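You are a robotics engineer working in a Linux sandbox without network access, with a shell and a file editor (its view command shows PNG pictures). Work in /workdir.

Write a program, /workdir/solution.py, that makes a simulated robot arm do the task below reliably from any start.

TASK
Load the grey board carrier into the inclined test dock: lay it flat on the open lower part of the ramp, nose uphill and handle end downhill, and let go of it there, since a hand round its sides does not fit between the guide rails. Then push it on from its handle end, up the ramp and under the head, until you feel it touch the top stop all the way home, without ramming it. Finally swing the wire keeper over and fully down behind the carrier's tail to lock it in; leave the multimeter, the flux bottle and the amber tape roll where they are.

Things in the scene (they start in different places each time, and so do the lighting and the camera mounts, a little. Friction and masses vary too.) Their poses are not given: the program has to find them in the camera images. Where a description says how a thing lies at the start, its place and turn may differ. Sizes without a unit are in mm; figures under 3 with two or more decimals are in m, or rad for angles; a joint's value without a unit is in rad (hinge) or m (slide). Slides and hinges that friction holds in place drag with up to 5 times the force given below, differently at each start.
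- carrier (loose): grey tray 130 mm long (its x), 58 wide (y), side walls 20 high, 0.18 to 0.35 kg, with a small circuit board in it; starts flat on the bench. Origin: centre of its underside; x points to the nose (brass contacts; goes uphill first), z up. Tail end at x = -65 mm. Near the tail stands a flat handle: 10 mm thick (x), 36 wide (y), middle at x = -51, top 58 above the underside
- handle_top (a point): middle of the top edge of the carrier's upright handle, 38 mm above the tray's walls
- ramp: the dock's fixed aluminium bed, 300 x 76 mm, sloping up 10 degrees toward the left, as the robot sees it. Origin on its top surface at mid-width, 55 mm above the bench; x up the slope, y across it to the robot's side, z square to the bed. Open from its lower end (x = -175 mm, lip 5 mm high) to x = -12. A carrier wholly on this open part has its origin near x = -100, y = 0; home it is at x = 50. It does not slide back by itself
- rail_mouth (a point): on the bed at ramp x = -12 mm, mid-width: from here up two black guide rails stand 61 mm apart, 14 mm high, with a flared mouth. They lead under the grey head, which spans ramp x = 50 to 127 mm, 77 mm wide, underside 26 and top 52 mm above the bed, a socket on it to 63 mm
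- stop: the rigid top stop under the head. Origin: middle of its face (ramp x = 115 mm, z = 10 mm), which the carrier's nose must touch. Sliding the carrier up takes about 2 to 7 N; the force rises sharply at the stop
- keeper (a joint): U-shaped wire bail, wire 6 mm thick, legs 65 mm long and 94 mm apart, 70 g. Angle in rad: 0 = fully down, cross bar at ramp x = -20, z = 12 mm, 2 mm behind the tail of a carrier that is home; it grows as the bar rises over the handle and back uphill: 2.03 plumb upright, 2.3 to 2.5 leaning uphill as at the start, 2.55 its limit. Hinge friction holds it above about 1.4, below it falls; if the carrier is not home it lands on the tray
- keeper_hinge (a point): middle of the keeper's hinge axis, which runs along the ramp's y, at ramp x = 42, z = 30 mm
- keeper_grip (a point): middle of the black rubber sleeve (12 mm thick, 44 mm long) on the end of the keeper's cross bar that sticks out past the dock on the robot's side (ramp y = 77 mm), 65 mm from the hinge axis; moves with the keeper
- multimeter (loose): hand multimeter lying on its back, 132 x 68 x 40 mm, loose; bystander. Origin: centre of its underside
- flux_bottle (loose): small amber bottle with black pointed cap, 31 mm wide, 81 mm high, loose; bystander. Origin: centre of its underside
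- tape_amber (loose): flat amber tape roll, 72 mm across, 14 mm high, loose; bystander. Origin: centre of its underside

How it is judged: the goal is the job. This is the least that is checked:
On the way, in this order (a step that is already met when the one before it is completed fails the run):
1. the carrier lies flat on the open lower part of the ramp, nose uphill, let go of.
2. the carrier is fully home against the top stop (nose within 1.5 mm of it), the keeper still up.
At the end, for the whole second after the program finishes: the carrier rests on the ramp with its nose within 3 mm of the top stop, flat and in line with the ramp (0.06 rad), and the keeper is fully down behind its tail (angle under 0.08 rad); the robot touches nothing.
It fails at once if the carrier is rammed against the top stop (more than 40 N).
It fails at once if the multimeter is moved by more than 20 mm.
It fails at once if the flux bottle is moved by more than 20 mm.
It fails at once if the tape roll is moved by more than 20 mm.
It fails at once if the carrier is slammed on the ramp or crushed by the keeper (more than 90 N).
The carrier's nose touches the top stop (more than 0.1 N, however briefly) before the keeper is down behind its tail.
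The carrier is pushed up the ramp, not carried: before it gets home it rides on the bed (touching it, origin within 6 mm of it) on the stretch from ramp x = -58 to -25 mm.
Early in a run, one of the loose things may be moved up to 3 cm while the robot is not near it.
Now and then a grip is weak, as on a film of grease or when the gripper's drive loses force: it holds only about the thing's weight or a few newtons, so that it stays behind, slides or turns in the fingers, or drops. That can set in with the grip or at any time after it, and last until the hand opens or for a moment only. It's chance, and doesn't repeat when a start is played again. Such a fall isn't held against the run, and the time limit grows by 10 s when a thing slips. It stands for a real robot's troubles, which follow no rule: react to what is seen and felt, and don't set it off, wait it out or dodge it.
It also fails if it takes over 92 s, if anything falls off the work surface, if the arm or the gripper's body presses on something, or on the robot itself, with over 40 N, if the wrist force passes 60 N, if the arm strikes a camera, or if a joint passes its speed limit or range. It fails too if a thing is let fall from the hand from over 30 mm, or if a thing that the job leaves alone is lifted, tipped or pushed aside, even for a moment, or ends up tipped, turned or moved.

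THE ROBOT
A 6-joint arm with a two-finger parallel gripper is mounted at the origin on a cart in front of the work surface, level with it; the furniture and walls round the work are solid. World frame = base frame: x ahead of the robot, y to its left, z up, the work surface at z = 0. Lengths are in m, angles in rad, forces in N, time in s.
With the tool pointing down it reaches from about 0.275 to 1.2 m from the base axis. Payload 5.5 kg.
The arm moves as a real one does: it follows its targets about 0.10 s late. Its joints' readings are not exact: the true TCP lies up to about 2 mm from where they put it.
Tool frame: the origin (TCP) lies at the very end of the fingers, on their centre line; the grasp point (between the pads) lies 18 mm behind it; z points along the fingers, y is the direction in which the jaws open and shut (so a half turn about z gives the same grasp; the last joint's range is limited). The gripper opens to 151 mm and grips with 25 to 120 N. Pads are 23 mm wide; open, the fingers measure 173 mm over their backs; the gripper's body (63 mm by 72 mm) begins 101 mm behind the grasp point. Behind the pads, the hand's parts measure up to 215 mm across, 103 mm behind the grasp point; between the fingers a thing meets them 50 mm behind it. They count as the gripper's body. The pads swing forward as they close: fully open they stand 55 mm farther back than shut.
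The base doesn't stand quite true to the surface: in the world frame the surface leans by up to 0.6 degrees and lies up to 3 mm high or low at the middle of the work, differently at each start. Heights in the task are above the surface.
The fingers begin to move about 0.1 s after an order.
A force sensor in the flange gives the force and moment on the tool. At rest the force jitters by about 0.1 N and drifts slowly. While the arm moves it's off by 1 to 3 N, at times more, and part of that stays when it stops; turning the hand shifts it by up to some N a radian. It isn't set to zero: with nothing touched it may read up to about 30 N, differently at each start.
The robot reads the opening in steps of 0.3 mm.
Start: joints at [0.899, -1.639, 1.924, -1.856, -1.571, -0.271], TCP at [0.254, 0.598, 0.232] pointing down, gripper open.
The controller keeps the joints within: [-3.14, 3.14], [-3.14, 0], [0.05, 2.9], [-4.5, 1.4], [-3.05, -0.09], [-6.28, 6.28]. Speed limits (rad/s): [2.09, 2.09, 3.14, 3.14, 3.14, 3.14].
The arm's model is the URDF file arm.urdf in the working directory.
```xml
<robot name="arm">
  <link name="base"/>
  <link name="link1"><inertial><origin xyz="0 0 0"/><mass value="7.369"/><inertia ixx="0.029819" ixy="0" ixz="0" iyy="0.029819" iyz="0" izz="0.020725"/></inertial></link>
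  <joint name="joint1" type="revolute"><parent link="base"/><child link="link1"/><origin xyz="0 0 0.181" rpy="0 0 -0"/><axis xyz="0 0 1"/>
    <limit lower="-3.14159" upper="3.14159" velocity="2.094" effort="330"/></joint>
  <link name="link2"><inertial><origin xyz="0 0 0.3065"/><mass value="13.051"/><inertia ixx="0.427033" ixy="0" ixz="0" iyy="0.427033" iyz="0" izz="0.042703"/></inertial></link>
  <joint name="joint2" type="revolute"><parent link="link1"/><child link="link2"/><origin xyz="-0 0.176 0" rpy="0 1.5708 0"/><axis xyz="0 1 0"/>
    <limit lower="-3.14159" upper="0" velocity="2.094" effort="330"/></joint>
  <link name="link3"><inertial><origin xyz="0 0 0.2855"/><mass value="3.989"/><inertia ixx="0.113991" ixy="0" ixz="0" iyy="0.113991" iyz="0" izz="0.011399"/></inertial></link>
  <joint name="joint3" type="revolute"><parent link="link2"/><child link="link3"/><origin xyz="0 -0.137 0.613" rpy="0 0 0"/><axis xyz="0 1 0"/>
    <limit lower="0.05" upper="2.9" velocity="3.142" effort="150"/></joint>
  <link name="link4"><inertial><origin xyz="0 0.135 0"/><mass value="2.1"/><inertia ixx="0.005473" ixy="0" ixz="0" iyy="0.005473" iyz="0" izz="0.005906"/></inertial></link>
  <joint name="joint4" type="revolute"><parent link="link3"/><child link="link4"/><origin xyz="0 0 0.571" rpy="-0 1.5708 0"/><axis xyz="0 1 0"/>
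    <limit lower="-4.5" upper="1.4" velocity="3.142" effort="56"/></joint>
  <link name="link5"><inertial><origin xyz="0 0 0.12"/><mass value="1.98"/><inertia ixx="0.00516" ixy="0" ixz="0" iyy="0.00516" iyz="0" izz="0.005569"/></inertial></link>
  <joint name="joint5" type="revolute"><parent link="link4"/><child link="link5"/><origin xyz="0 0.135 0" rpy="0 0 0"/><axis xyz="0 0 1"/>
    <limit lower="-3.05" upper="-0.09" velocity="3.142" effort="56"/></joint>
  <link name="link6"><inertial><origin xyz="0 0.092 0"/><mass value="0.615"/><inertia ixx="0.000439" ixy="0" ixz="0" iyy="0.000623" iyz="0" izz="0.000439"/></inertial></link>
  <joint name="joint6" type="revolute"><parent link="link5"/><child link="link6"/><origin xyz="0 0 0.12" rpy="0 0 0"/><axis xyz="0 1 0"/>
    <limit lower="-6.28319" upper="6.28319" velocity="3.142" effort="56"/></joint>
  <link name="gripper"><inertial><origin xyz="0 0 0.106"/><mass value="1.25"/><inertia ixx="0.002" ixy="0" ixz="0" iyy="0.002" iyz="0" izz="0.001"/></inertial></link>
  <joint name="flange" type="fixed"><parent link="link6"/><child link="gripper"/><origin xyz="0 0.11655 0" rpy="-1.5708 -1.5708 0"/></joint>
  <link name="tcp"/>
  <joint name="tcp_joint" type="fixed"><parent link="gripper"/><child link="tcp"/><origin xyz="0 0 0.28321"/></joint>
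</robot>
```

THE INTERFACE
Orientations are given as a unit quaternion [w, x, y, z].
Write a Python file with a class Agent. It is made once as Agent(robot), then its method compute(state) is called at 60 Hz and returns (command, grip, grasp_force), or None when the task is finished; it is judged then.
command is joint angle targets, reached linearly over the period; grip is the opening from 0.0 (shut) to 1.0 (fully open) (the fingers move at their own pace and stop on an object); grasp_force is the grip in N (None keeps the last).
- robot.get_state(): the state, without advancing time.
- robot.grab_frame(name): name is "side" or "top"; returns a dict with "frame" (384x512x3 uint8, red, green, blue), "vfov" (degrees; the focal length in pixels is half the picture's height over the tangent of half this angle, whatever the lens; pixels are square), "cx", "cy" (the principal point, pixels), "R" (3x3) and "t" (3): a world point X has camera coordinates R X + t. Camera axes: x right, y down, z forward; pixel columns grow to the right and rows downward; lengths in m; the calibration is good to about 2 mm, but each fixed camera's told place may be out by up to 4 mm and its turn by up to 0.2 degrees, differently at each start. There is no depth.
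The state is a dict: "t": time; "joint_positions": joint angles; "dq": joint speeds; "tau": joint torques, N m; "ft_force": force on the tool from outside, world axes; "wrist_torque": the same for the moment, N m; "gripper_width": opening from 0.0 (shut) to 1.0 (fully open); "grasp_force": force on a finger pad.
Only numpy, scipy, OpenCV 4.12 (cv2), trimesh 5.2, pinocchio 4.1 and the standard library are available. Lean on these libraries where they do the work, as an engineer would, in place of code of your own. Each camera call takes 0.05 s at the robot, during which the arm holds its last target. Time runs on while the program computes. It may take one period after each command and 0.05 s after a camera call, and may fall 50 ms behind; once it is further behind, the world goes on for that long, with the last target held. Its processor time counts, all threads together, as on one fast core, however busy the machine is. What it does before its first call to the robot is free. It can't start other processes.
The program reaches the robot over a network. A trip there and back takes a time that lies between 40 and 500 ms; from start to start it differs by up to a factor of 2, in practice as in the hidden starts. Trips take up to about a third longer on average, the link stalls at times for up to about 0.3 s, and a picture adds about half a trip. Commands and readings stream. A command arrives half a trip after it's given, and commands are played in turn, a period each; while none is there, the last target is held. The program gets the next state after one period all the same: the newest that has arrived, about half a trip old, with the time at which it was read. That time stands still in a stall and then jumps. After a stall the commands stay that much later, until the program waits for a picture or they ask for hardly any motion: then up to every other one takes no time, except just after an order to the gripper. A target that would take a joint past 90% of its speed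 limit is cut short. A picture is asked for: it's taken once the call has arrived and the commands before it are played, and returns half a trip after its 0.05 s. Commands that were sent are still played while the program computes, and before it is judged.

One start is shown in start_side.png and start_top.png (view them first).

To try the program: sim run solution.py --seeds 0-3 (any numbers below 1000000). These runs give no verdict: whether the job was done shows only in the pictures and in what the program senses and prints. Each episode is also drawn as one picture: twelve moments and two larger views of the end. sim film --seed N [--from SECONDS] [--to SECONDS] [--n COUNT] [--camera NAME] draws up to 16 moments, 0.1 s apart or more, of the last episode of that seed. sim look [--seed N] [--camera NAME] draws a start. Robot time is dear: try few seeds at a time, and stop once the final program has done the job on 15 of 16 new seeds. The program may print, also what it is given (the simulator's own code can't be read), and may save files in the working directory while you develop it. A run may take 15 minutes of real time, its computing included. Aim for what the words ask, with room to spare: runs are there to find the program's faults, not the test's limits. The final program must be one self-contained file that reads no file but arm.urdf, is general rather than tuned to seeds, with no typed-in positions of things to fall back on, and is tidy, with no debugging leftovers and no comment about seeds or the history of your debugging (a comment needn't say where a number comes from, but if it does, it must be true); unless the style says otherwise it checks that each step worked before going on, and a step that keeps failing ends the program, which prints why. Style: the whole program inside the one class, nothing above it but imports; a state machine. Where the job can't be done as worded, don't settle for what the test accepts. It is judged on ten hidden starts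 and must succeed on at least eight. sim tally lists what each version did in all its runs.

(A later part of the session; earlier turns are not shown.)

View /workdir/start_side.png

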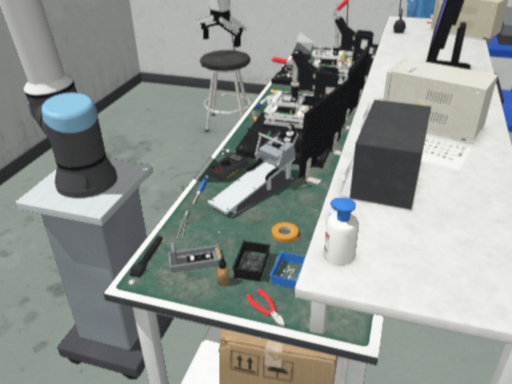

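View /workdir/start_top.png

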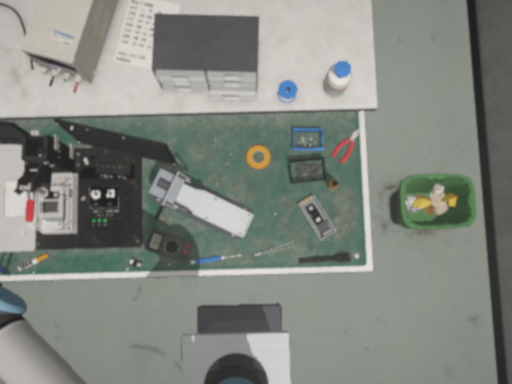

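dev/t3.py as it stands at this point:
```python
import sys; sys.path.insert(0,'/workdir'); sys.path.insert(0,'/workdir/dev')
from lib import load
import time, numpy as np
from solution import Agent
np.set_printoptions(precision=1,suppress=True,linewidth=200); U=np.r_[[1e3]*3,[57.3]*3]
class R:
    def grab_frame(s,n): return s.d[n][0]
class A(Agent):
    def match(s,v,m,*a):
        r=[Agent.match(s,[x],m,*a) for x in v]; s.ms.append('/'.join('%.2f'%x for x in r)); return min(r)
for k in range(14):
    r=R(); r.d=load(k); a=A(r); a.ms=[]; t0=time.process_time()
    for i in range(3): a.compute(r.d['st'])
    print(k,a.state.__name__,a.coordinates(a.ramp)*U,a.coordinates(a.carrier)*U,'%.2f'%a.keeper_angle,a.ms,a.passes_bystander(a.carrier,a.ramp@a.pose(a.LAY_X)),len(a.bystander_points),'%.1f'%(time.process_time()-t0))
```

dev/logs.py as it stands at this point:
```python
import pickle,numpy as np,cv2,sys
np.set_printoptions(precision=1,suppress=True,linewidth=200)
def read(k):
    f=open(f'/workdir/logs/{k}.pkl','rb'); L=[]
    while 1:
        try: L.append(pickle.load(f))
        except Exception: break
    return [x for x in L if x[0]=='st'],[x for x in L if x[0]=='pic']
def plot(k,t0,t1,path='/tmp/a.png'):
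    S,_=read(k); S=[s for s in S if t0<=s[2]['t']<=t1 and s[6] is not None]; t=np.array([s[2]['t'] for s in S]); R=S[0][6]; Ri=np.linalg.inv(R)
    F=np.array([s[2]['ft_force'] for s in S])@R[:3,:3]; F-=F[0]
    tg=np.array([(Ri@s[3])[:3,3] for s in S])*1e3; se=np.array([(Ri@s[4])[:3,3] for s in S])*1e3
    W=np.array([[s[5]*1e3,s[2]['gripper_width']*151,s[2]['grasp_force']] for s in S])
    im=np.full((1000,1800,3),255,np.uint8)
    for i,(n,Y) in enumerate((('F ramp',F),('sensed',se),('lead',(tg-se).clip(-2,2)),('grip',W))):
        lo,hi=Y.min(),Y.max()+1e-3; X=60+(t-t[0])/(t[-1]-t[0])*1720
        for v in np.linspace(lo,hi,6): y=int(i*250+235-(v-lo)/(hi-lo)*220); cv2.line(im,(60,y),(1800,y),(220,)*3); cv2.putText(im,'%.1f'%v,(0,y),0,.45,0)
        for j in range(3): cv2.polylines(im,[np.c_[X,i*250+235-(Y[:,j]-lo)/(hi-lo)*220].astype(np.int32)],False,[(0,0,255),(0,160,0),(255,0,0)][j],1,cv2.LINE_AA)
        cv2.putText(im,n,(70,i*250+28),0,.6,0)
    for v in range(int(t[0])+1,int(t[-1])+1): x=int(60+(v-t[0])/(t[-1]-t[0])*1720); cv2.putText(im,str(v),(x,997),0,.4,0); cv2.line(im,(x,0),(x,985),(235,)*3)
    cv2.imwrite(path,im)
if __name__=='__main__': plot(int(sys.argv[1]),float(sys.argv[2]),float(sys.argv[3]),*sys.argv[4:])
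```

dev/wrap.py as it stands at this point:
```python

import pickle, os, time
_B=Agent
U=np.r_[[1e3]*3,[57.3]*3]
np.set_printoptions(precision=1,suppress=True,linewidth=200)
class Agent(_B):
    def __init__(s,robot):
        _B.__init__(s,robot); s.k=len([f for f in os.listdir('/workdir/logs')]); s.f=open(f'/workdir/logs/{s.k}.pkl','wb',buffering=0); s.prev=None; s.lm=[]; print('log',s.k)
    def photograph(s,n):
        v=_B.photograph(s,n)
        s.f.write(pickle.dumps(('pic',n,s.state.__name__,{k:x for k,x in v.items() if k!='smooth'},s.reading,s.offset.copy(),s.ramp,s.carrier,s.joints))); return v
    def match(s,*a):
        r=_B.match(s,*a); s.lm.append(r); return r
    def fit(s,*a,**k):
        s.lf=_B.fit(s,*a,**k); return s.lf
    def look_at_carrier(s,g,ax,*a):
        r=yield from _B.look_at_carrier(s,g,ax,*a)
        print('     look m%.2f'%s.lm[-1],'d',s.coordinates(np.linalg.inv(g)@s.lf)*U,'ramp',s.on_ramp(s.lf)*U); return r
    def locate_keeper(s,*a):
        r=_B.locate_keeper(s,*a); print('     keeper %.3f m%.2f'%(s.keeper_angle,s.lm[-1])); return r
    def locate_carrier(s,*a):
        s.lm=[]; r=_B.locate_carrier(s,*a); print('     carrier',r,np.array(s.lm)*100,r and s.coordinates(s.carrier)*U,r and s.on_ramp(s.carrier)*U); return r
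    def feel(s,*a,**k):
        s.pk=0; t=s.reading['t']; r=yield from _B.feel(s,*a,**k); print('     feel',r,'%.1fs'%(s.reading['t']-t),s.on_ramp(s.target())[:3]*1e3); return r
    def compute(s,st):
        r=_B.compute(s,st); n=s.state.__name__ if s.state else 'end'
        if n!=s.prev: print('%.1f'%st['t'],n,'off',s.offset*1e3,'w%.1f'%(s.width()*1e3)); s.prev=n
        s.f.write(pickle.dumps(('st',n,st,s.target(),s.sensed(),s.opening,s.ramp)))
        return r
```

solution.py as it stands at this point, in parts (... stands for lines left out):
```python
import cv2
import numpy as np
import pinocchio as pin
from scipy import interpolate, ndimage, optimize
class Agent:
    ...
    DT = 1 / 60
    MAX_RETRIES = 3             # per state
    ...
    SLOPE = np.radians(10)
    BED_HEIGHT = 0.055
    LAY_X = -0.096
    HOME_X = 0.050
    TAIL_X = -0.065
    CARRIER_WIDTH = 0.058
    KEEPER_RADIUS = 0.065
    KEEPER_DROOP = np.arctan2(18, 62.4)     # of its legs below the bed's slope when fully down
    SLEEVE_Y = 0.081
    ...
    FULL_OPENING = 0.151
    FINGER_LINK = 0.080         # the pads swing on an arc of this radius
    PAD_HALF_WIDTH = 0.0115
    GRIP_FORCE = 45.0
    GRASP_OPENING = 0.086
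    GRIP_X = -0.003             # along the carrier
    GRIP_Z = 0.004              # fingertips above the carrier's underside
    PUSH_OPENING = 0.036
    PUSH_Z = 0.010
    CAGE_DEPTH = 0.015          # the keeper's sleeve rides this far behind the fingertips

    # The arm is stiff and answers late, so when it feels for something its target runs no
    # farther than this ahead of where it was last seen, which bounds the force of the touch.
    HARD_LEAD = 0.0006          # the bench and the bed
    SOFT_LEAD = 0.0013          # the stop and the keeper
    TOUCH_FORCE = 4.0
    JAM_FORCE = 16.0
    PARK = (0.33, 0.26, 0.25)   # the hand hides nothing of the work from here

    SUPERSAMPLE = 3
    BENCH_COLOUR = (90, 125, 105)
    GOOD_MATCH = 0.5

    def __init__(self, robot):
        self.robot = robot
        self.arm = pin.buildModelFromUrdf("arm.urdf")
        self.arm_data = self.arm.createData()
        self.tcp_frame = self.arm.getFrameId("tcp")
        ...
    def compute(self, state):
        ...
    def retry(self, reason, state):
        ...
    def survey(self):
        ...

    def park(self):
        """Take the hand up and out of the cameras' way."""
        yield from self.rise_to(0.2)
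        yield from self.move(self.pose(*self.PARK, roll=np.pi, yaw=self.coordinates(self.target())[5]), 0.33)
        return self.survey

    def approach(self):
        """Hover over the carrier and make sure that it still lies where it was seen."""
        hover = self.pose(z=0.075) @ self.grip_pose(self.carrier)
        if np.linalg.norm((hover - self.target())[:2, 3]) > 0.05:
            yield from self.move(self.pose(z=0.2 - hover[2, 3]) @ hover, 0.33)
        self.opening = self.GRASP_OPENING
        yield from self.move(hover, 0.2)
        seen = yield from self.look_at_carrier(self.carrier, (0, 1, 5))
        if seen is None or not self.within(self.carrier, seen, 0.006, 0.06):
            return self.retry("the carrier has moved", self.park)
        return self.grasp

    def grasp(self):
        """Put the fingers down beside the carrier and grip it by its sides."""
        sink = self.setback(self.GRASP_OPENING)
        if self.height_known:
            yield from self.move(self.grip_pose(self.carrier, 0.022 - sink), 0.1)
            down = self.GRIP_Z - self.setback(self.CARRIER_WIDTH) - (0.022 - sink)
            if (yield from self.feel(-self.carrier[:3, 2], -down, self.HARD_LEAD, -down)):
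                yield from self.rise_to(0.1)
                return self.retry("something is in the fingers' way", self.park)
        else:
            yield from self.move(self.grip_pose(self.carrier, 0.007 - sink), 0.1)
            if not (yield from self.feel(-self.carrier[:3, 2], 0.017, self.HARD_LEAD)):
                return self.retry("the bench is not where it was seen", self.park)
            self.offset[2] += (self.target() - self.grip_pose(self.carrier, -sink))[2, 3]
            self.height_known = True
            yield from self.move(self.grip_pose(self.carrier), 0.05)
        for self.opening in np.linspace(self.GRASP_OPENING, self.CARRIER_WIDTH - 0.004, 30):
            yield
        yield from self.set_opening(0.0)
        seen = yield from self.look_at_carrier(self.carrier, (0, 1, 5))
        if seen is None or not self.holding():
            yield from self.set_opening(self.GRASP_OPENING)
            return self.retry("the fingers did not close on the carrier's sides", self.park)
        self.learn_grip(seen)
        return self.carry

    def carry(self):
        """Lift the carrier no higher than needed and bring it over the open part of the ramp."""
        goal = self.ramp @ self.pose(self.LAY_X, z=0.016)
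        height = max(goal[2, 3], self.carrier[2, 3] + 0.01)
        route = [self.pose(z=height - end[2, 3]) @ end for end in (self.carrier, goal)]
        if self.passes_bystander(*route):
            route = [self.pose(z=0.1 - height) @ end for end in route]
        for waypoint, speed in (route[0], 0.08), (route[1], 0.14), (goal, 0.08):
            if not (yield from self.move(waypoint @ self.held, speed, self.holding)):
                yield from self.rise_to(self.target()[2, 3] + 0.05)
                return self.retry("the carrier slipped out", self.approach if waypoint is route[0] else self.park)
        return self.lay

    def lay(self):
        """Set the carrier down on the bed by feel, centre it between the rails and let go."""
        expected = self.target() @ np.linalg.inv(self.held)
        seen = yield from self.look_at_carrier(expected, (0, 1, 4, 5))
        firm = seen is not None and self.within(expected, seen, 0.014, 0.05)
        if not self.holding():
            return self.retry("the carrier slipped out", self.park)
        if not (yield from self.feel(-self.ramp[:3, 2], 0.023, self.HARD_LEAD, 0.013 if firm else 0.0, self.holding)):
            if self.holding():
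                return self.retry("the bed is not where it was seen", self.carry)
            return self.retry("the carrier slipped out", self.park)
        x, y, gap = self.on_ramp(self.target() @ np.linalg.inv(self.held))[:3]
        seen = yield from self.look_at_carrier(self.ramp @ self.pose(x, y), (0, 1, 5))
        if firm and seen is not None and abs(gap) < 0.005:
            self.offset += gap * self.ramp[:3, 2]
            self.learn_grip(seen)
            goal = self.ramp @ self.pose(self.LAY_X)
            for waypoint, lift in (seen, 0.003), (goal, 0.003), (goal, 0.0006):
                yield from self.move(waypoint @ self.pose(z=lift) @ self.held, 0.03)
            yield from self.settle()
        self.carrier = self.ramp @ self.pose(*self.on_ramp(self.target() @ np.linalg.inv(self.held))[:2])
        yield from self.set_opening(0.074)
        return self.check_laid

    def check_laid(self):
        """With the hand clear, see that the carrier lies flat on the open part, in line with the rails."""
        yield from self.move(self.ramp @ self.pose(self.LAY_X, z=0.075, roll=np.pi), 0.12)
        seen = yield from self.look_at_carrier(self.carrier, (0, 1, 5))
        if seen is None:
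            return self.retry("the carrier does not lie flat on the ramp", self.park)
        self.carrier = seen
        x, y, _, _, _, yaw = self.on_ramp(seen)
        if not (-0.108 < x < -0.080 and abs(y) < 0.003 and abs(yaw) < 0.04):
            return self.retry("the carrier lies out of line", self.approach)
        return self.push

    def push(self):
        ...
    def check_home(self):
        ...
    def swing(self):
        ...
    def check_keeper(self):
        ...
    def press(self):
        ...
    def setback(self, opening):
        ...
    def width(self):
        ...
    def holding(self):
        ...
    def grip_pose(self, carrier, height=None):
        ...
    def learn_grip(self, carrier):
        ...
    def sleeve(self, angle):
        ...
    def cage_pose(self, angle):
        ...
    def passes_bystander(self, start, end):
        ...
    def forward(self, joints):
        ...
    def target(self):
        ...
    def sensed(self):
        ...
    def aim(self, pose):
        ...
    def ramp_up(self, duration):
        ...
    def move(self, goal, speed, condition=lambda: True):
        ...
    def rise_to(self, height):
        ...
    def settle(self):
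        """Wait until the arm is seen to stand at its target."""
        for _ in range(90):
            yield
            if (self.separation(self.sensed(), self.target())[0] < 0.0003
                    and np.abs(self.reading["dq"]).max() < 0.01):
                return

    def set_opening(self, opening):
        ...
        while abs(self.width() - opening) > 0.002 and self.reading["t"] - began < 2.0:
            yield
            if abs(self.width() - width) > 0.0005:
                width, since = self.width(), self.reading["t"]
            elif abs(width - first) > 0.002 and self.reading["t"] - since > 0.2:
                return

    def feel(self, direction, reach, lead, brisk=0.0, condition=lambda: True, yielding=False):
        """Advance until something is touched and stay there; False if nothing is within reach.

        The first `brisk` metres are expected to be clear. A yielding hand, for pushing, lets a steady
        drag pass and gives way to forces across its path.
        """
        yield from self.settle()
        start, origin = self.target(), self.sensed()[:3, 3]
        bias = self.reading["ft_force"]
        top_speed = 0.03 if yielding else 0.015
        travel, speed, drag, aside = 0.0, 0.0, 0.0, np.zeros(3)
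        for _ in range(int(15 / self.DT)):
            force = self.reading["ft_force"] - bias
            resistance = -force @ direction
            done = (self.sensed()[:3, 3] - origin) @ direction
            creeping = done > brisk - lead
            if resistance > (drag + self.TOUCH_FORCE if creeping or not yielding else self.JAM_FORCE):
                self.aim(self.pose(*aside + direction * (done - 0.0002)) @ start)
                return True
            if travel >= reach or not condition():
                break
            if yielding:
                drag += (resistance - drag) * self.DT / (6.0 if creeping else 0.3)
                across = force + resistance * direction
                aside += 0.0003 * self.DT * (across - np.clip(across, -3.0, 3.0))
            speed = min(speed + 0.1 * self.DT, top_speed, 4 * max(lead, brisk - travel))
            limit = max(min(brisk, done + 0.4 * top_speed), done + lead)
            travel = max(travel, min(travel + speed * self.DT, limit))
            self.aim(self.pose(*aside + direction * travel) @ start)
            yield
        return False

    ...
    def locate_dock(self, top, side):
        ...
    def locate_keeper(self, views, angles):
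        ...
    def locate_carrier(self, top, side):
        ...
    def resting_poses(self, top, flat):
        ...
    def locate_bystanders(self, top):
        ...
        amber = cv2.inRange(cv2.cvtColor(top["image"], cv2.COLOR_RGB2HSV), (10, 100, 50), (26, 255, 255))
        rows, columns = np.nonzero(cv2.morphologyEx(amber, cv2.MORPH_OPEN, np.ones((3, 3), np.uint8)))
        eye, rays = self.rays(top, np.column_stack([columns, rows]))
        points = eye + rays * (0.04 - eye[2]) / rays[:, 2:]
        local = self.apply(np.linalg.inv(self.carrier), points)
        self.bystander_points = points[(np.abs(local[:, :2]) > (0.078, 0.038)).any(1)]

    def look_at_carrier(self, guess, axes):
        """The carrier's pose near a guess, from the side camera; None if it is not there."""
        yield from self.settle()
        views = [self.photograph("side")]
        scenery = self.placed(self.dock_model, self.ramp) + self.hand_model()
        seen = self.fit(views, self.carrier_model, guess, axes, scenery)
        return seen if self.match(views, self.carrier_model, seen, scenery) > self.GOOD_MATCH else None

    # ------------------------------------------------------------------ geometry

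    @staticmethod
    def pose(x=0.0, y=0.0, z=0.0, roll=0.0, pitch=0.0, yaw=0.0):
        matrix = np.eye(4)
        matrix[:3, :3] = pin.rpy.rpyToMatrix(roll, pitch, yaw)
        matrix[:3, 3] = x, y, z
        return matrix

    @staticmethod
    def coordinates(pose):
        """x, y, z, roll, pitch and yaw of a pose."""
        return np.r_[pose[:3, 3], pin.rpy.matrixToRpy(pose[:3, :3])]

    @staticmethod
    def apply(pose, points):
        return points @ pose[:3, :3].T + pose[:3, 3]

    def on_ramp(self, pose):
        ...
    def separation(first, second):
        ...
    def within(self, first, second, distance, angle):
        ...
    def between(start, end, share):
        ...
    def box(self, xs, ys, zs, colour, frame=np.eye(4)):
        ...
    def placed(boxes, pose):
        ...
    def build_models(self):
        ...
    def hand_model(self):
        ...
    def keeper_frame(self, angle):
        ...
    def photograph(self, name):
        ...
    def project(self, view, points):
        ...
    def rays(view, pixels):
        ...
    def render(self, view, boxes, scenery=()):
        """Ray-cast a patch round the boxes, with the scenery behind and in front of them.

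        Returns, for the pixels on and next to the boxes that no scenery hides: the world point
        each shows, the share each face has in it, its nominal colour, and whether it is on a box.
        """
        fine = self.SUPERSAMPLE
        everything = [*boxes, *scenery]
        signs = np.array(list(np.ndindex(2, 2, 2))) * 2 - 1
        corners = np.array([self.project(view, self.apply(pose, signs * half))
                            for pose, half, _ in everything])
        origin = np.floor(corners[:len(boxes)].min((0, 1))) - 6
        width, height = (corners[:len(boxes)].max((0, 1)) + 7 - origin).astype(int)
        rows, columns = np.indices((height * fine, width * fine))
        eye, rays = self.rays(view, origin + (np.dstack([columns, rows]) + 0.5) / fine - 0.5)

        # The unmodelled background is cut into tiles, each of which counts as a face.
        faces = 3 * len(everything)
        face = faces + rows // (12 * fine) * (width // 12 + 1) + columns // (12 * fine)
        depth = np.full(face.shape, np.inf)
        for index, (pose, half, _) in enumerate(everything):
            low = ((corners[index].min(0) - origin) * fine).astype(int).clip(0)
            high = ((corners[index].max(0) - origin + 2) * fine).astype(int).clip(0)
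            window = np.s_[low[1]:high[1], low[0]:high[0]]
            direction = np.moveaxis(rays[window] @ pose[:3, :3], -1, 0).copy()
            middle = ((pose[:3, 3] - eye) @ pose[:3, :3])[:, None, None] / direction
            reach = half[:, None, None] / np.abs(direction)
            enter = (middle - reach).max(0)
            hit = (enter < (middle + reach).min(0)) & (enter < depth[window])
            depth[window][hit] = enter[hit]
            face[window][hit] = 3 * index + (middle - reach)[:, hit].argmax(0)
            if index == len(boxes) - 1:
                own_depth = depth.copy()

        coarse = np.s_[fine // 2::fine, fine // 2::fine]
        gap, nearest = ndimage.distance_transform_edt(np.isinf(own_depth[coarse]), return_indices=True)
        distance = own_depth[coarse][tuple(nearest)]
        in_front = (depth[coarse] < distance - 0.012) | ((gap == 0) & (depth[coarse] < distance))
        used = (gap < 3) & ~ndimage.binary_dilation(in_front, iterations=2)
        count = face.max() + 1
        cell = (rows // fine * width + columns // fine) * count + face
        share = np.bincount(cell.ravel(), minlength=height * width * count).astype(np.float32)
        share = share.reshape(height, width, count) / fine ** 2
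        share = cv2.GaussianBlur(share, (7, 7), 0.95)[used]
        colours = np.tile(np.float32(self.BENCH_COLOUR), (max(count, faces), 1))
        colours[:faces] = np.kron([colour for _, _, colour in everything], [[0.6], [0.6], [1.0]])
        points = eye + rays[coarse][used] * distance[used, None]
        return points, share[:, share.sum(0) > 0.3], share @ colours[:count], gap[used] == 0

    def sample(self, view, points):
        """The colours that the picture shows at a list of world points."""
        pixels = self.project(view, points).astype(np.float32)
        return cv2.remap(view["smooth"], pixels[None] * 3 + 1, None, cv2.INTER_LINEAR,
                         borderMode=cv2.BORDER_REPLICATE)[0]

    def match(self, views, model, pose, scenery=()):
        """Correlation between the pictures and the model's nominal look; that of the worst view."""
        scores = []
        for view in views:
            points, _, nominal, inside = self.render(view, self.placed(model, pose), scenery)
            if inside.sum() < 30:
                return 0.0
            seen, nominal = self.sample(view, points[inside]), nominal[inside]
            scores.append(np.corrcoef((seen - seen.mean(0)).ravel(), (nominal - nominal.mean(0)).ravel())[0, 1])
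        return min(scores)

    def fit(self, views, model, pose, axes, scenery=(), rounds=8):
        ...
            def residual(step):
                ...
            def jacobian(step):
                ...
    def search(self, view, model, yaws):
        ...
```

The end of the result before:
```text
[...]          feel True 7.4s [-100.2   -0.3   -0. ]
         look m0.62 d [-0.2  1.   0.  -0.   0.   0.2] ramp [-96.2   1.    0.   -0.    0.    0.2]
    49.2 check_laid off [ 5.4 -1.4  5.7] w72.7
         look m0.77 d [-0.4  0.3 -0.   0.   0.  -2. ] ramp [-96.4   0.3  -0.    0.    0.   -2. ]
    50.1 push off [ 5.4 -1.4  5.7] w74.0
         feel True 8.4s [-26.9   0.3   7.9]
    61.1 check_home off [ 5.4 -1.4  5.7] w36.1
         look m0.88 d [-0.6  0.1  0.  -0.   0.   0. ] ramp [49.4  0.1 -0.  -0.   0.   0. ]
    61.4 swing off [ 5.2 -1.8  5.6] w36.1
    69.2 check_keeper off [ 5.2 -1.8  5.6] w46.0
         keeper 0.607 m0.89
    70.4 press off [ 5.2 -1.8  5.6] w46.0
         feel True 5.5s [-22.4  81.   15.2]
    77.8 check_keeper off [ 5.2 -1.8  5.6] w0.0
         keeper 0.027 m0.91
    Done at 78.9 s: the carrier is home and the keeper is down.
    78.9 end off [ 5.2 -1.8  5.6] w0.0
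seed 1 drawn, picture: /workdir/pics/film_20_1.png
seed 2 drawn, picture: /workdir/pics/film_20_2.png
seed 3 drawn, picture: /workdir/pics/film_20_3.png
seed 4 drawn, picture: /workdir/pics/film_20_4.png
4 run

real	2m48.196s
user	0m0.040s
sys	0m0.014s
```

```bash
cd /workdir/dev; sed -i "s|s.k=len(\[f for f in os.listdir('/workdir/logs')\])|s.k=os.urandom(2).hex()|" wrap.py; sed -i 's/plot(int(sys.argv\[1\])/plot(sys.argv[1]/' logs.py; python logs.py 3 19 50 /tmp/b.png; python - <<'E'
from logs import *
ims=[]
for k in (2,3):
    S,P=read(k)
    ims+=[cv2.resize(p[3]['image'][140:250,180:300],None,fx=4,fy=4,interpolation=cv2.INTER_CUBIC) for p in P if p[2] in('lay','check_laid')][:4]
cv2.imwrite('/tmp/a.png',np.vstack([np.hstack(ims[:4]),np.hstack(ims[4:8])])[...,::-1])
E
```

View /tmp/a.png

View /tmp/b.png

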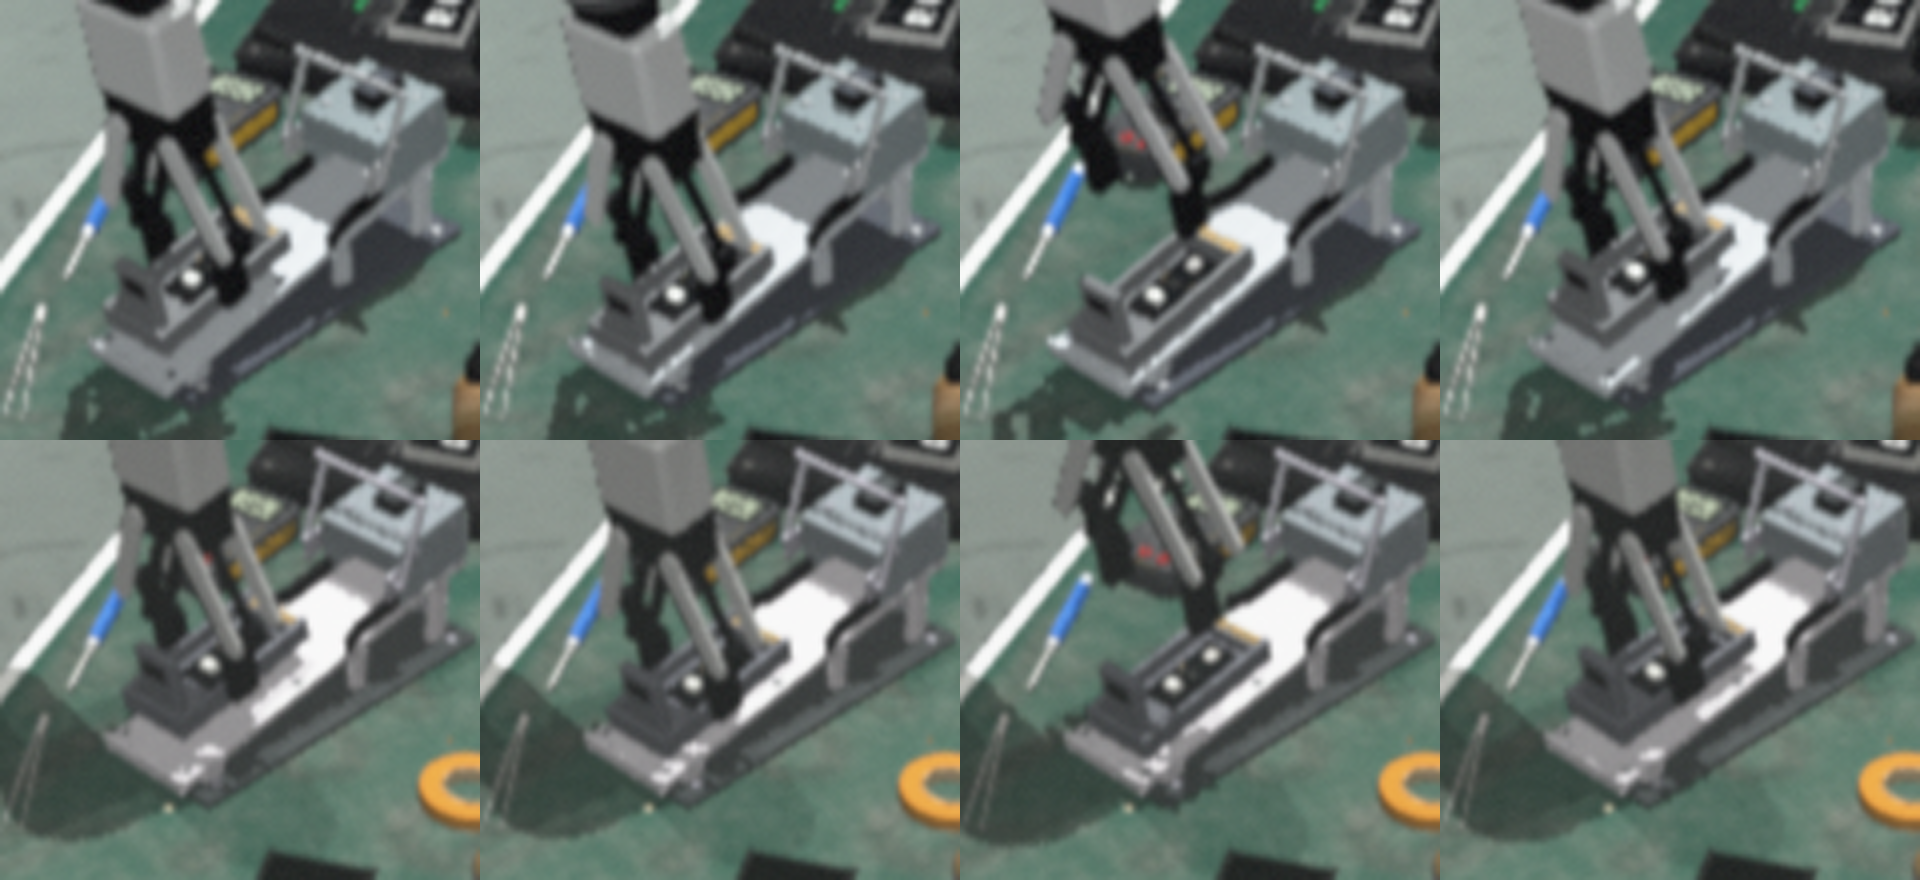

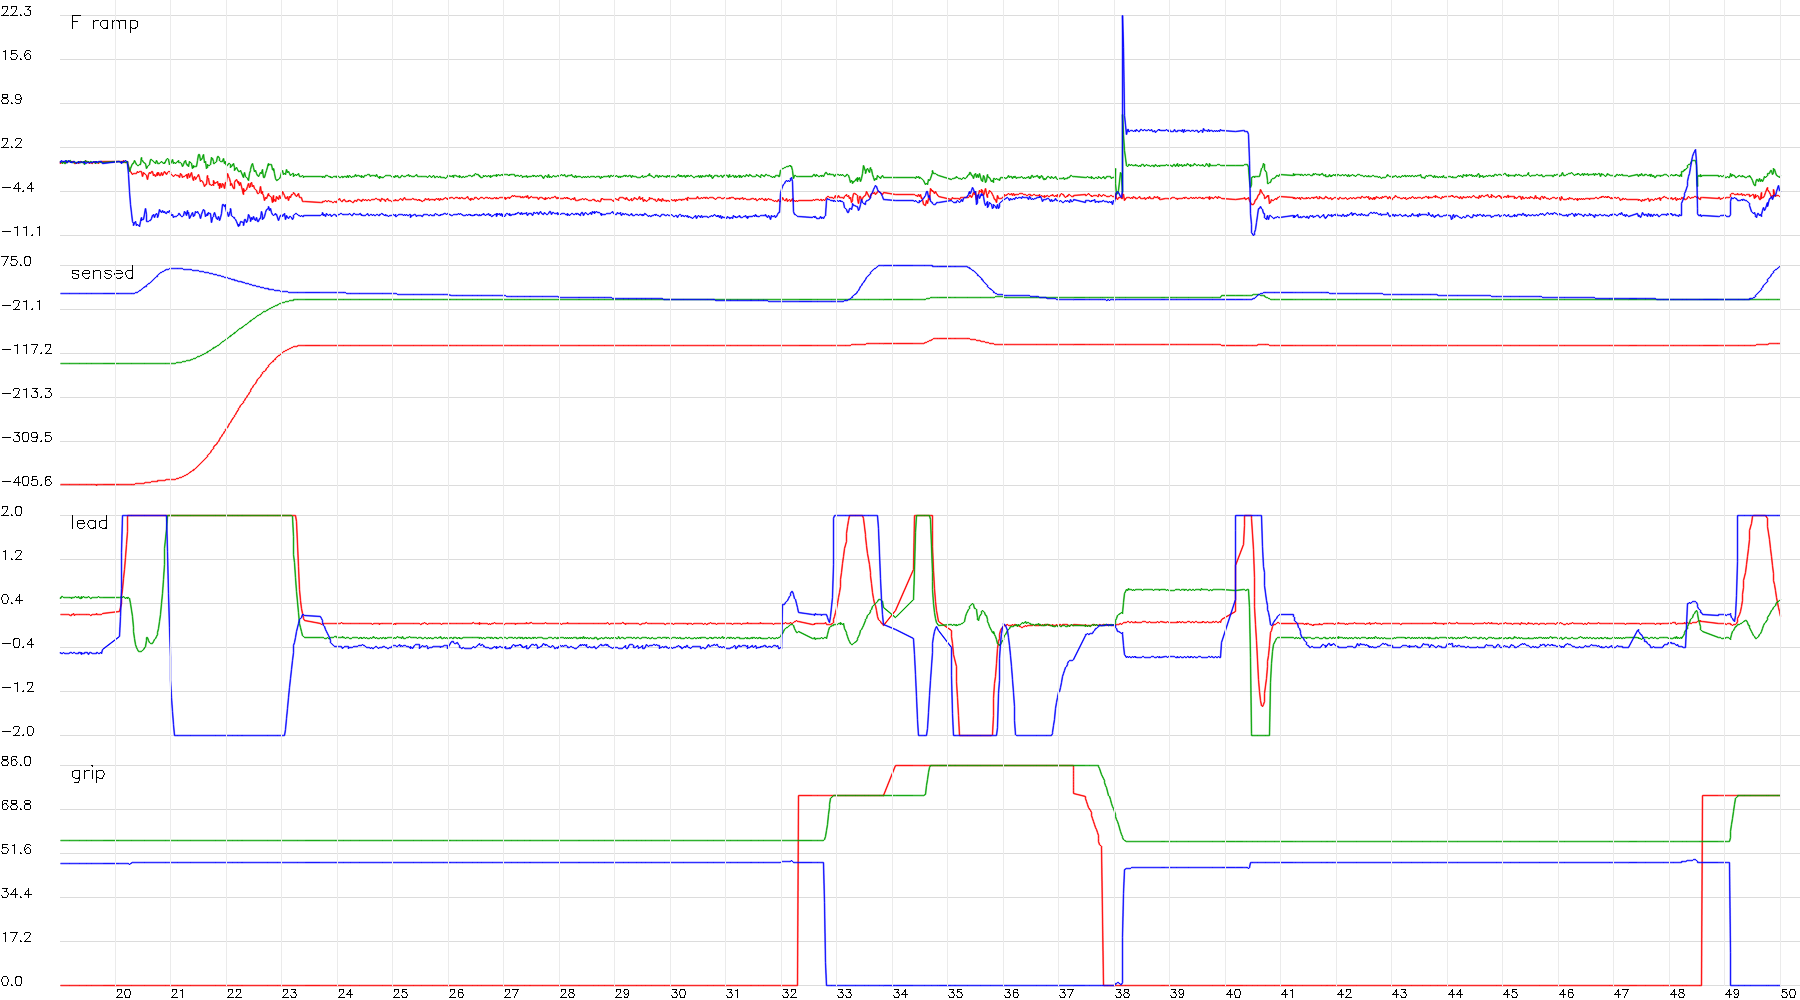

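```bash
cd /workdir; python - <<'E'
s=open('solution.py').read()
def rep(a,b):
    global s
    assert s.count(a)==1,(s.count(a),a); s=s.replace(a,b)
def block(a,b,new):
    global s
    i=s.index(a); j=s.index(b,i); s=s[:i]+new+s[j:]
rep('''        # The unmodelled background is cut into tiles, each of which counts as a face.
        faces = 3 * len(everything)
        face = faces + rows // (12 * fine) * (width // 12 + 1) + columns // (12 * fine)
''','''        colours = np.kron([colour for _, _, colour in everything], [[0.6], [0.6], [1.0]])
        colours = np.vstack([colours, self.BENCH_COLOUR]).astype(np.float32)
        face = np.full(rows.shape, len(colours) - 1)
''')
block("        count = face.max() + 1","        points = eye + rays[coarse]",'''
        # Whatever is round the boxes is cut into tiles, so that shadows on it do not mislead.
        tile = 1 + rows // (self.TILE * fine) * width + columns // (self.TILE * fine)
        regions, region = np.unique(face + len(colours) * tile * (face >= 3 * len(boxes)), return_inverse=True)
        cell = (rows // fine * width + columns // fine) * len(regions) + region
        share = np.bincount(cell.ravel(), minlength=height * width * len(regions)).astype(np.float32)
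        share = cv2.GaussianBlur(share.reshape(height, width, -1) / fine ** 2, (7, 7), 0.95)[used]
''')
rep("share @ colours[:count]","share @ colours[regions % len(colours)]")
rep("    SUPERSAMPLE = 3\n","    SUPERSAMPLE = 3\n    TILE = 10                   # pixels\n")
rep("the share each face has in it","the share each face or tile has in it")
block("    def look_at_carrier","    # ------------------------------------------------------------------ geometry",'''    def look_at_carrier(self, guess, axes, span=0.012):
        """The carrier's pose within a span of a guess, from the side camera; None if it is not there."""
        yield from self.settle()
        view = self.photograph("side")
        scenery = self.placed(self.dock_model, self.ramp) + self.hand_model()
        points, _, nominal, inside = self.render(view, self.placed(self.carrier_model, guess), scenery)
        if inside.sum() < 30:
            return None
        ticks = np.arange(-span, span + 0.001, 0.003)
        shift = max(((x, y) for x in ticks for y in ticks), key=lambda shift: self.correlation(
            self.sample(view, points[inside] + guess[:3, :2] @ shift), nominal[inside]))
        seen = self.fit([view], self.carrier_model, guess @ self.pose(*shift), axes, scenery)
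        return seen if self.match([view], self.carrier_model, seen, scenery) > self.GOOD_MATCH else None

''')
block("            seen, nominal = self.sample(view, points[inside])","        return min(scores)",'''            scores.append(self.correlation(self.sample(view, points[inside]), nominal[inside]))
''')
rep('''    def match(self''','''    @staticmethod
    def correlation(seen, nominal):
        return cv2.matchTemplate(seen[None], nominal[None], cv2.TM_CCOEFF_NORMED).item()

    def match(self''')
block("    def approach(self)","    def carry(self)",'''    def approach(self):
        """Hover over the carrier, following it if it no longer lies where it was seen."""
        hover = self.pose(z=0.1) @ self.grip_pose(self.carrier)
        if np.linalg.norm((hover - self.target())[:2, 3]) > 0.05:
            yield from self.move(self.pose(z=0.2 - hover[2, 3]) @ hover, 0.33)
        self.opening = self.GRASP_OPENING
        for _ in range(3):
            yield from self.move(self.pose(z=0.1) @ self.grip_pose(self.carrier), 0.2)
            seen = yield from self.look_at_carrier(self.carrier, (0, 1, 5), 0.039)
            if seen is None:
                break
            if self.within(self.carrier, seen, 0.003, 0.05):
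                return self.grasp
            self.carrier = seen
        return self.retry("the carrier is not where it was seen", self.park)

    def grasp(self):
        """Put the fingers down beside the carrier and grip it by its sides."""
        down, sink = -self.carrier[:3, 2], self.setback(self.GRASP_OPENING)
        if self.height_known:
            yield from self.move(self.grip_pose(self.carrier, 0.026 - sink), 0.15)
            rest = self.separation(self.target(), self.grip_pose(self.carrier))[0]
            if (yield from self.feel(down, rest, self.HARD_LEAD, rest)):
                return self.retry("something is in the fingers' way", self.park)
        else:
            clearance = self.BENCH_TOLERANCE - self.carrier[2, 3]
            yield from self.move(self.grip_pose(self.carrier, clearance - sink), 0.12)
            if not (yield from self.feel(down, 2 * self.BENCH_TOLERANCE + 0.003, self.HARD_LEAD)):
                return self.retry("the bench was not felt", self.park)
            self.offset[2] += (self.target() - self.grip_pose(self.carrier, -sink))[2, 3]
            self.height_known = True
            yield from self.move(self.grip_pose(self.carrier), 0.05)
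        for self.opening in np.linspace(self.GRASP_OPENING, self.CARRIER_WIDTH - 0.004, 30):
            yield
        yield from self.set_opening(0.0)
        seen = yield from self.look_at_carrier(self.carrier, (0, 1))
        if seen is None or not self.holding():
            yield from self.set_opening(self.GRASP_OPENING)
            return self.retry("the fingers did not close on the carrier's sides", self.park)
        self.learn_grip(seen)
        return self.carry

''')
rep("expected, (0, 1, 4, 5))","expected, (0, 1, 4))")
rep("self.within(expected, seen, 0.014, 0.05)","self.within(expected, seen, 0.015, 0.12)")
rep('''        if not (yield from self.feel(-self.ramp[:3, 2], 0.023, self.HARD_LEAD, 0.013 if firm else 0.0, self.holding)):
''','''        # A carrier that has shifted in the fingers may meet the bed early, and has to be pressed flat.
        brisk, force = (0.0105, self.TOUCH_FORCE) if firm else (0.0, 12.0)
        if not (yield from self.feel(-self.ramp[:3, 2], 0.024, self.HARD_LEAD, brisk, force, self.holding)):
''')
rep("self.ramp @ self.pose(x, y), (0, 1, 5))","self.ramp @ self.pose(x, y), (0, 1))")
rep("abs(gap) < 0.005","abs(gap) < 0.007")
rep("self.LAY_X, z=0.075, roll","self.LAY_X, z=0.095, roll")
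rep("lead, brisk=0.0, condition","lead, brisk=0.0, touch=TOUCH_FORCE, condition")
rep("drag + self.TOUCH_FORCE if","drag + touch if")
rep("0.03 if yielding else 0.015","24 * lead")
rep("HARD_LEAD = 0.0006 ","HARD_LEAD = 0.00075")
rep("    PARK = ","    BENCH_TOLERANCE = 0.0085    # how far from z = 0 the arm may find the bench\n    PARK = ")
rep("[0] < 0.0003\n","[0] < 0.001\n")
rep("        for _ in range(90):\n            yield\n","        for _ in range(90):\n            yield\n")
open('solution.py','w').write(s)
E
cat > dev/t4.py <<'E'
import sys; sys.path.insert(0,'/workdir'); sys.path.insert(0,'/workdir/dev')
from logs import *
import time
from solution import Agent
U=np.r_[[1e3]*3,[57.3]*3]
class A(Agent):
    def settle(s): return; yield
    def photograph(s,n): return s.v
    def match(s,*a): s.lm=Agent.match(s,*a); return s.lm
    def fit(s,*a,**k): s.lf=Agent.fit(s,*a,**k); return s.lf
def setup(p):
    a=A(None); _,n,st,v,a.reading,a.offset,a.ramp,a.carrier,a.joints=p
    v=dict(v); v['smooth']=cv2.resize(v['image'].astype(np.float32),None,fx=3,fy=3,interpolation=cv2.INTER_CUBIC); a.v=v; return a
def run(g):
    try: next(g)
    except StopIteration as e: return e.value
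if __name__=='__main__':
  for k in sys.argv[1:]:
    S,P=read(k); print(k)
    for p in P:
        if p[2] not in('approach','lay','check_laid','grasp'): continue
        a=setup(p); o=[]
        for a.TILE in (6,10,30):
            t0=time.time()
            if p[2]=='approach': g=a.carrier; run(a.look_at_carrier(g,(0,1,5),.039)); r=a.coordinates(np.linalg.inv(g)@a.lf)
            elif p[2]=='grasp': g=a.carrier; run(a.look_at_carrier(g,(0,1))); r=a.coordinates(np.linalg.inv(g)@a.lf)
            elif p[2]=='lay':
                z=a.on_ramp(a.target())[2]; run(a.look_at_carrier(a.ramp@a.pose(a.LAY_X,z=.016*(z>.008)),(0,1,4) if z>.008 else (0,1))); r=a.on_ramp(a.lf)
            else: run(a.look_at_carrier(a.ramp@a.pose(a.LAY_X),(0,1,5))); r=a.on_ramp(a.lf)
            o+=[(r*U)[[0,1,4,5]],'%.2f'%a.lm]
        print('  %-10s'%p[2],*o,'%.2fs'%(time.time()-t0))
E
export OMP_NUM_THREADS=1 OPENBLAS_NUM_THREADS=1; python dev/t4.py 0 2 3;  python dev/t3.py | cut -c1-110
```

```text
0
  approach   [  3.8 -17.1   0.   -1.5] 0.70 [  3.6 -16.4   0.   -1.6] 0.71 [  3.3 -16.8   0.   -0.3] 0.70 0.40s
  approach   [ 0.5  0.6  0.  -1.5] 0.71 [ 0.6  1.6  0.  -1.6] 0.73 [ 0.1  0.9  0.  -0.3] 0.72 0.39s
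  grasp      [ 0.9 -0.1 -0.   0. ] 0.88 [ 0.9  0.4 -0.   0. ] 0.89 [ 1.   0.2 -0.   0. ] 0.88 0.11s
  lay        [-95.9  -1.7  -0.7   0. ] 0.73 [-95.6  -1.7  -1.    0. ] 0.74 [-95.7  -1.7  -0.7   0. ] 0.73 0.11s
  lay        [-97.5  -2.6   0.    0. ] 0.74 [-97.5  -2.5   0.    0. ] 0.74 [-97.3  -2.6   0.    0. ] 0.75 0.09s
  check_laid [-96.9   0.1   0.    0.5] 0.79 [-96.5   0.1   0.    0.5] 0.78 [-96.5   0.1   0.    0.5] 0.78 0.15s
2
  approach   [11.1 15.3 -0.   0.4] 0.84 [11.  15.2 -0.   0.5] 0.85 [11.1 15.2 -0.   0.3] 0.84 0.42s
  approach   [ 1.2  0.9 -0.   0.1] 0.85 [ 1.2  0.9 -0.   0.2] 0.85 [ 1.2  0.8 -0.   0. ] 0.85 0.38s
  grasp      [ 2.1  3.8 -0.   0. ] 0.77 [ 2.3  4.  -0.   0. ] 0.78 [ 2.3  3.8 -0.   0. ] 0.76 0.09s
  lay        [-102.3   -3.     0.2    0. ] 0.75 [-100.7   -2.2   -1.2    0. ] 0.74 [-100.9   -2.4   -0.9    0. ] 0.75 0.10s
  lay        [-102.    -3.1    0.     0. ] 0.76 [-101.9   -2.9    0.     0. ] 0.76 [-101.8   -2.7    0.     0. ] 0.76 0.10s
  check_laid [-101.9   -3.1   -0.     1. ] 0.82 [-101.8   -3.    -0.     0.6] 0.82 [-102.    -3.1    0.     0.8] 0.82 0.13s
  approach   [ 0.5  0.2  0.  -0.2] 0.81 [ 0.6  0.3  0.  -0.7] 0.82 [ 0.4  0.2  0.  -0.5] 0.81 0.34s
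  grasp      [-1.5 -3.3  0.   0. ] 0.77 [-1.2 -3.   0.   0. ] 0.77 [-1.3 -3.1  0.   0. ] 0.77 0.12s
  lay        [-96.    0.6   0.4   0. ] 0.77 [-95.3   1.1  -0.1   0. ] 0.76 [-95.5   0.9   0.1   0. ] 0.77 0.10s
  lay        [-94.9   1.1   0.    0. ] 0.77 [-94.7   1.5   0.    0. ] 0.77 [-94.6   1.8   0.    0. ] 0.77 0.09s
  check_laid [-94.5   0.3   0.   -0.5] 0.83 [-94.4   0.5   0.   -1.1] 0.83 [-94.5   0.5   0.   -1.5] 0.83 0.12s
3
  approach   [ 17.3 -11.4   0.   -0.8] 0.74 [ 17.2 -11.4   0.   -0.7] 0.74 [ 16.8 -11.4   0.   -1.3] 0.73 0.46s
  approach   [ 0.6 -0.1  0.  -0.7] 0.74 [ 0.7 -0.2  0.  -0.6] 0.73 [ 0.4 -0.3  0.  -1.1] 0.73 0.42s
  grasp      [1.3 1.4 0.  0. ] 0.87 [1.4 1.3 0.  0. ] 0.87 [1.1 1.1 0.  0. ] 0.86 0.10s
  lay        [-92.2   7.7  -0.6   0. ] 0.67 [-91.8   7.9  -1.    0. ] 0.66 [-91.3   7.6  -1.6   0. ] 0.65 0.15s
  lay        [-94.7   4.9   0.    0. ] 0.67 [-94.3   5.3   0.    0. ] 0.67 [-94.5   5.7   0.    0. ] 0.67 0.13s
  check_laid [-94.7   4.6   0.    0.7] 0.80 [-94.6   4.7   0.    0.7] 0.79 [-94.6   4.7   0.    0.7] 0.79 0.11s
  approach   [ 1.1 -0.6  0.  -0.7] 0.78 [ 1.1 -0.4  0.  -0.8] 0.78 [ 1.1 -0.3  0.  -1.1] 0.78 0.36s
  grasp      [ 0.   3.8 -0.   0. ] 0.72 [-0.3  3.8 -0.   0. ] 0.72 [-0.5  4.2 -0.   0. ] 0.72 0.09s
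  lay        [-96.9  -1.4   2.1   0. ] 0.69 [-97.   -1.3   1.9   0. ] 0.69 [-97.2  -1.2   2.1   0. ] 0.69 0.14s
  lay        [-95.   -0.7   0.    0. ] 0.67 [-95.1  -0.5   0.    0. ] 0.66 [-95.   -0.7   0.    0. ] 0.67 0.10s
  check_laid [-95.6  -0.9   0.   -3.5] 0.78 [-95.2  -0.9   0.   -3.5] 0.78 [-95.4  -0.4   0.   -3.8] 0.79 0.12s
0 approach [558.6  60.2  55.1  -0.  -10.1  82.8] [ 488.6 -361.5   -3.9    0.     0.    -2.4] 2.35 ['0.92/0.92'
1 approach [520.1  97.8  54.9   0.   -9.5  81.4] [ 469.5 -351.4    2.5    0.     0.   -16.2] 2.42 ['0.96/0.94'
2 approach [552.3  25.   55.3   0.  -10.5  64.9] [ 495.4 -276.7   -2.7    0.     0.   -19.7] 2.36 ['0.85/0.91'
3 approach [562.8  -2.   54.9   0.  -10.   71.4] [ 446.9 -307.3    0.2    0.     0.   -17.4] 2.31 ['0.94/0.94'
4 approach [539.8  44.8  55.    0.  -10.3  60.8] [ 472.9 -225.8   -4.7    0.    -0.    27.2] 2.39 ['0.96/0.95'
5 approach [544.1  48.   55.1   0.  -10.1  64.9] [ 486.7 -365.8   -2.7    0.    -0.     9.3] 2.31 ['0.93/0.94'
6 approach [563.2  22.1  54.9  -0.   -9.7  65.1] [ 500.  -285.2   -0.5    0.    -0.    10.4] 2.46 ['0.94/0.95'
7 approach [547.4  56.   55.2  -0.  -10.2  68. ] [ 490.1 -286.    -2.6    0.    -0.    18. ] 2.42 ['0.95/0.93'
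8 approach [547.  -16.3  55.1   0.   -9.7  76.8] [ 512.  -344.     2.5    0.     0.    -8. ] 2.50 ['0.95/0.94'
9 approach [549.4  70.5  55.   -0.   -9.8  76.6] [ 519.1 -328.7   -1.6    0.    -0.    19.4] 2.37 ['0.94/0.94'
10 approach [532.5 115.   55.    0.  -10.1  61.4] [ 475.9 -321.9    0.6    0.    -0.     7.7] 2.38 ['0.89/0.87
11 approach [588.8   6.1  55.    0.   -9.8  62.4] [ 475.4 -347.3   -3.3    0.    -0.    15.8] 2.51 ['0.96/0.94
12 approach [554.   14.6  55.   -0.   -9.9  70.5] [ 500.7 -262.7   -0.2    0.    -0.    31.3] 2.37 ['0.95/0.96
13 approach [568.2 -12.7  55.   -0.   -9.9  67.9] [ 485.1 -360.4   -2.1    0.     0.   -13.9] 2.35 ['0.97/0.95
```

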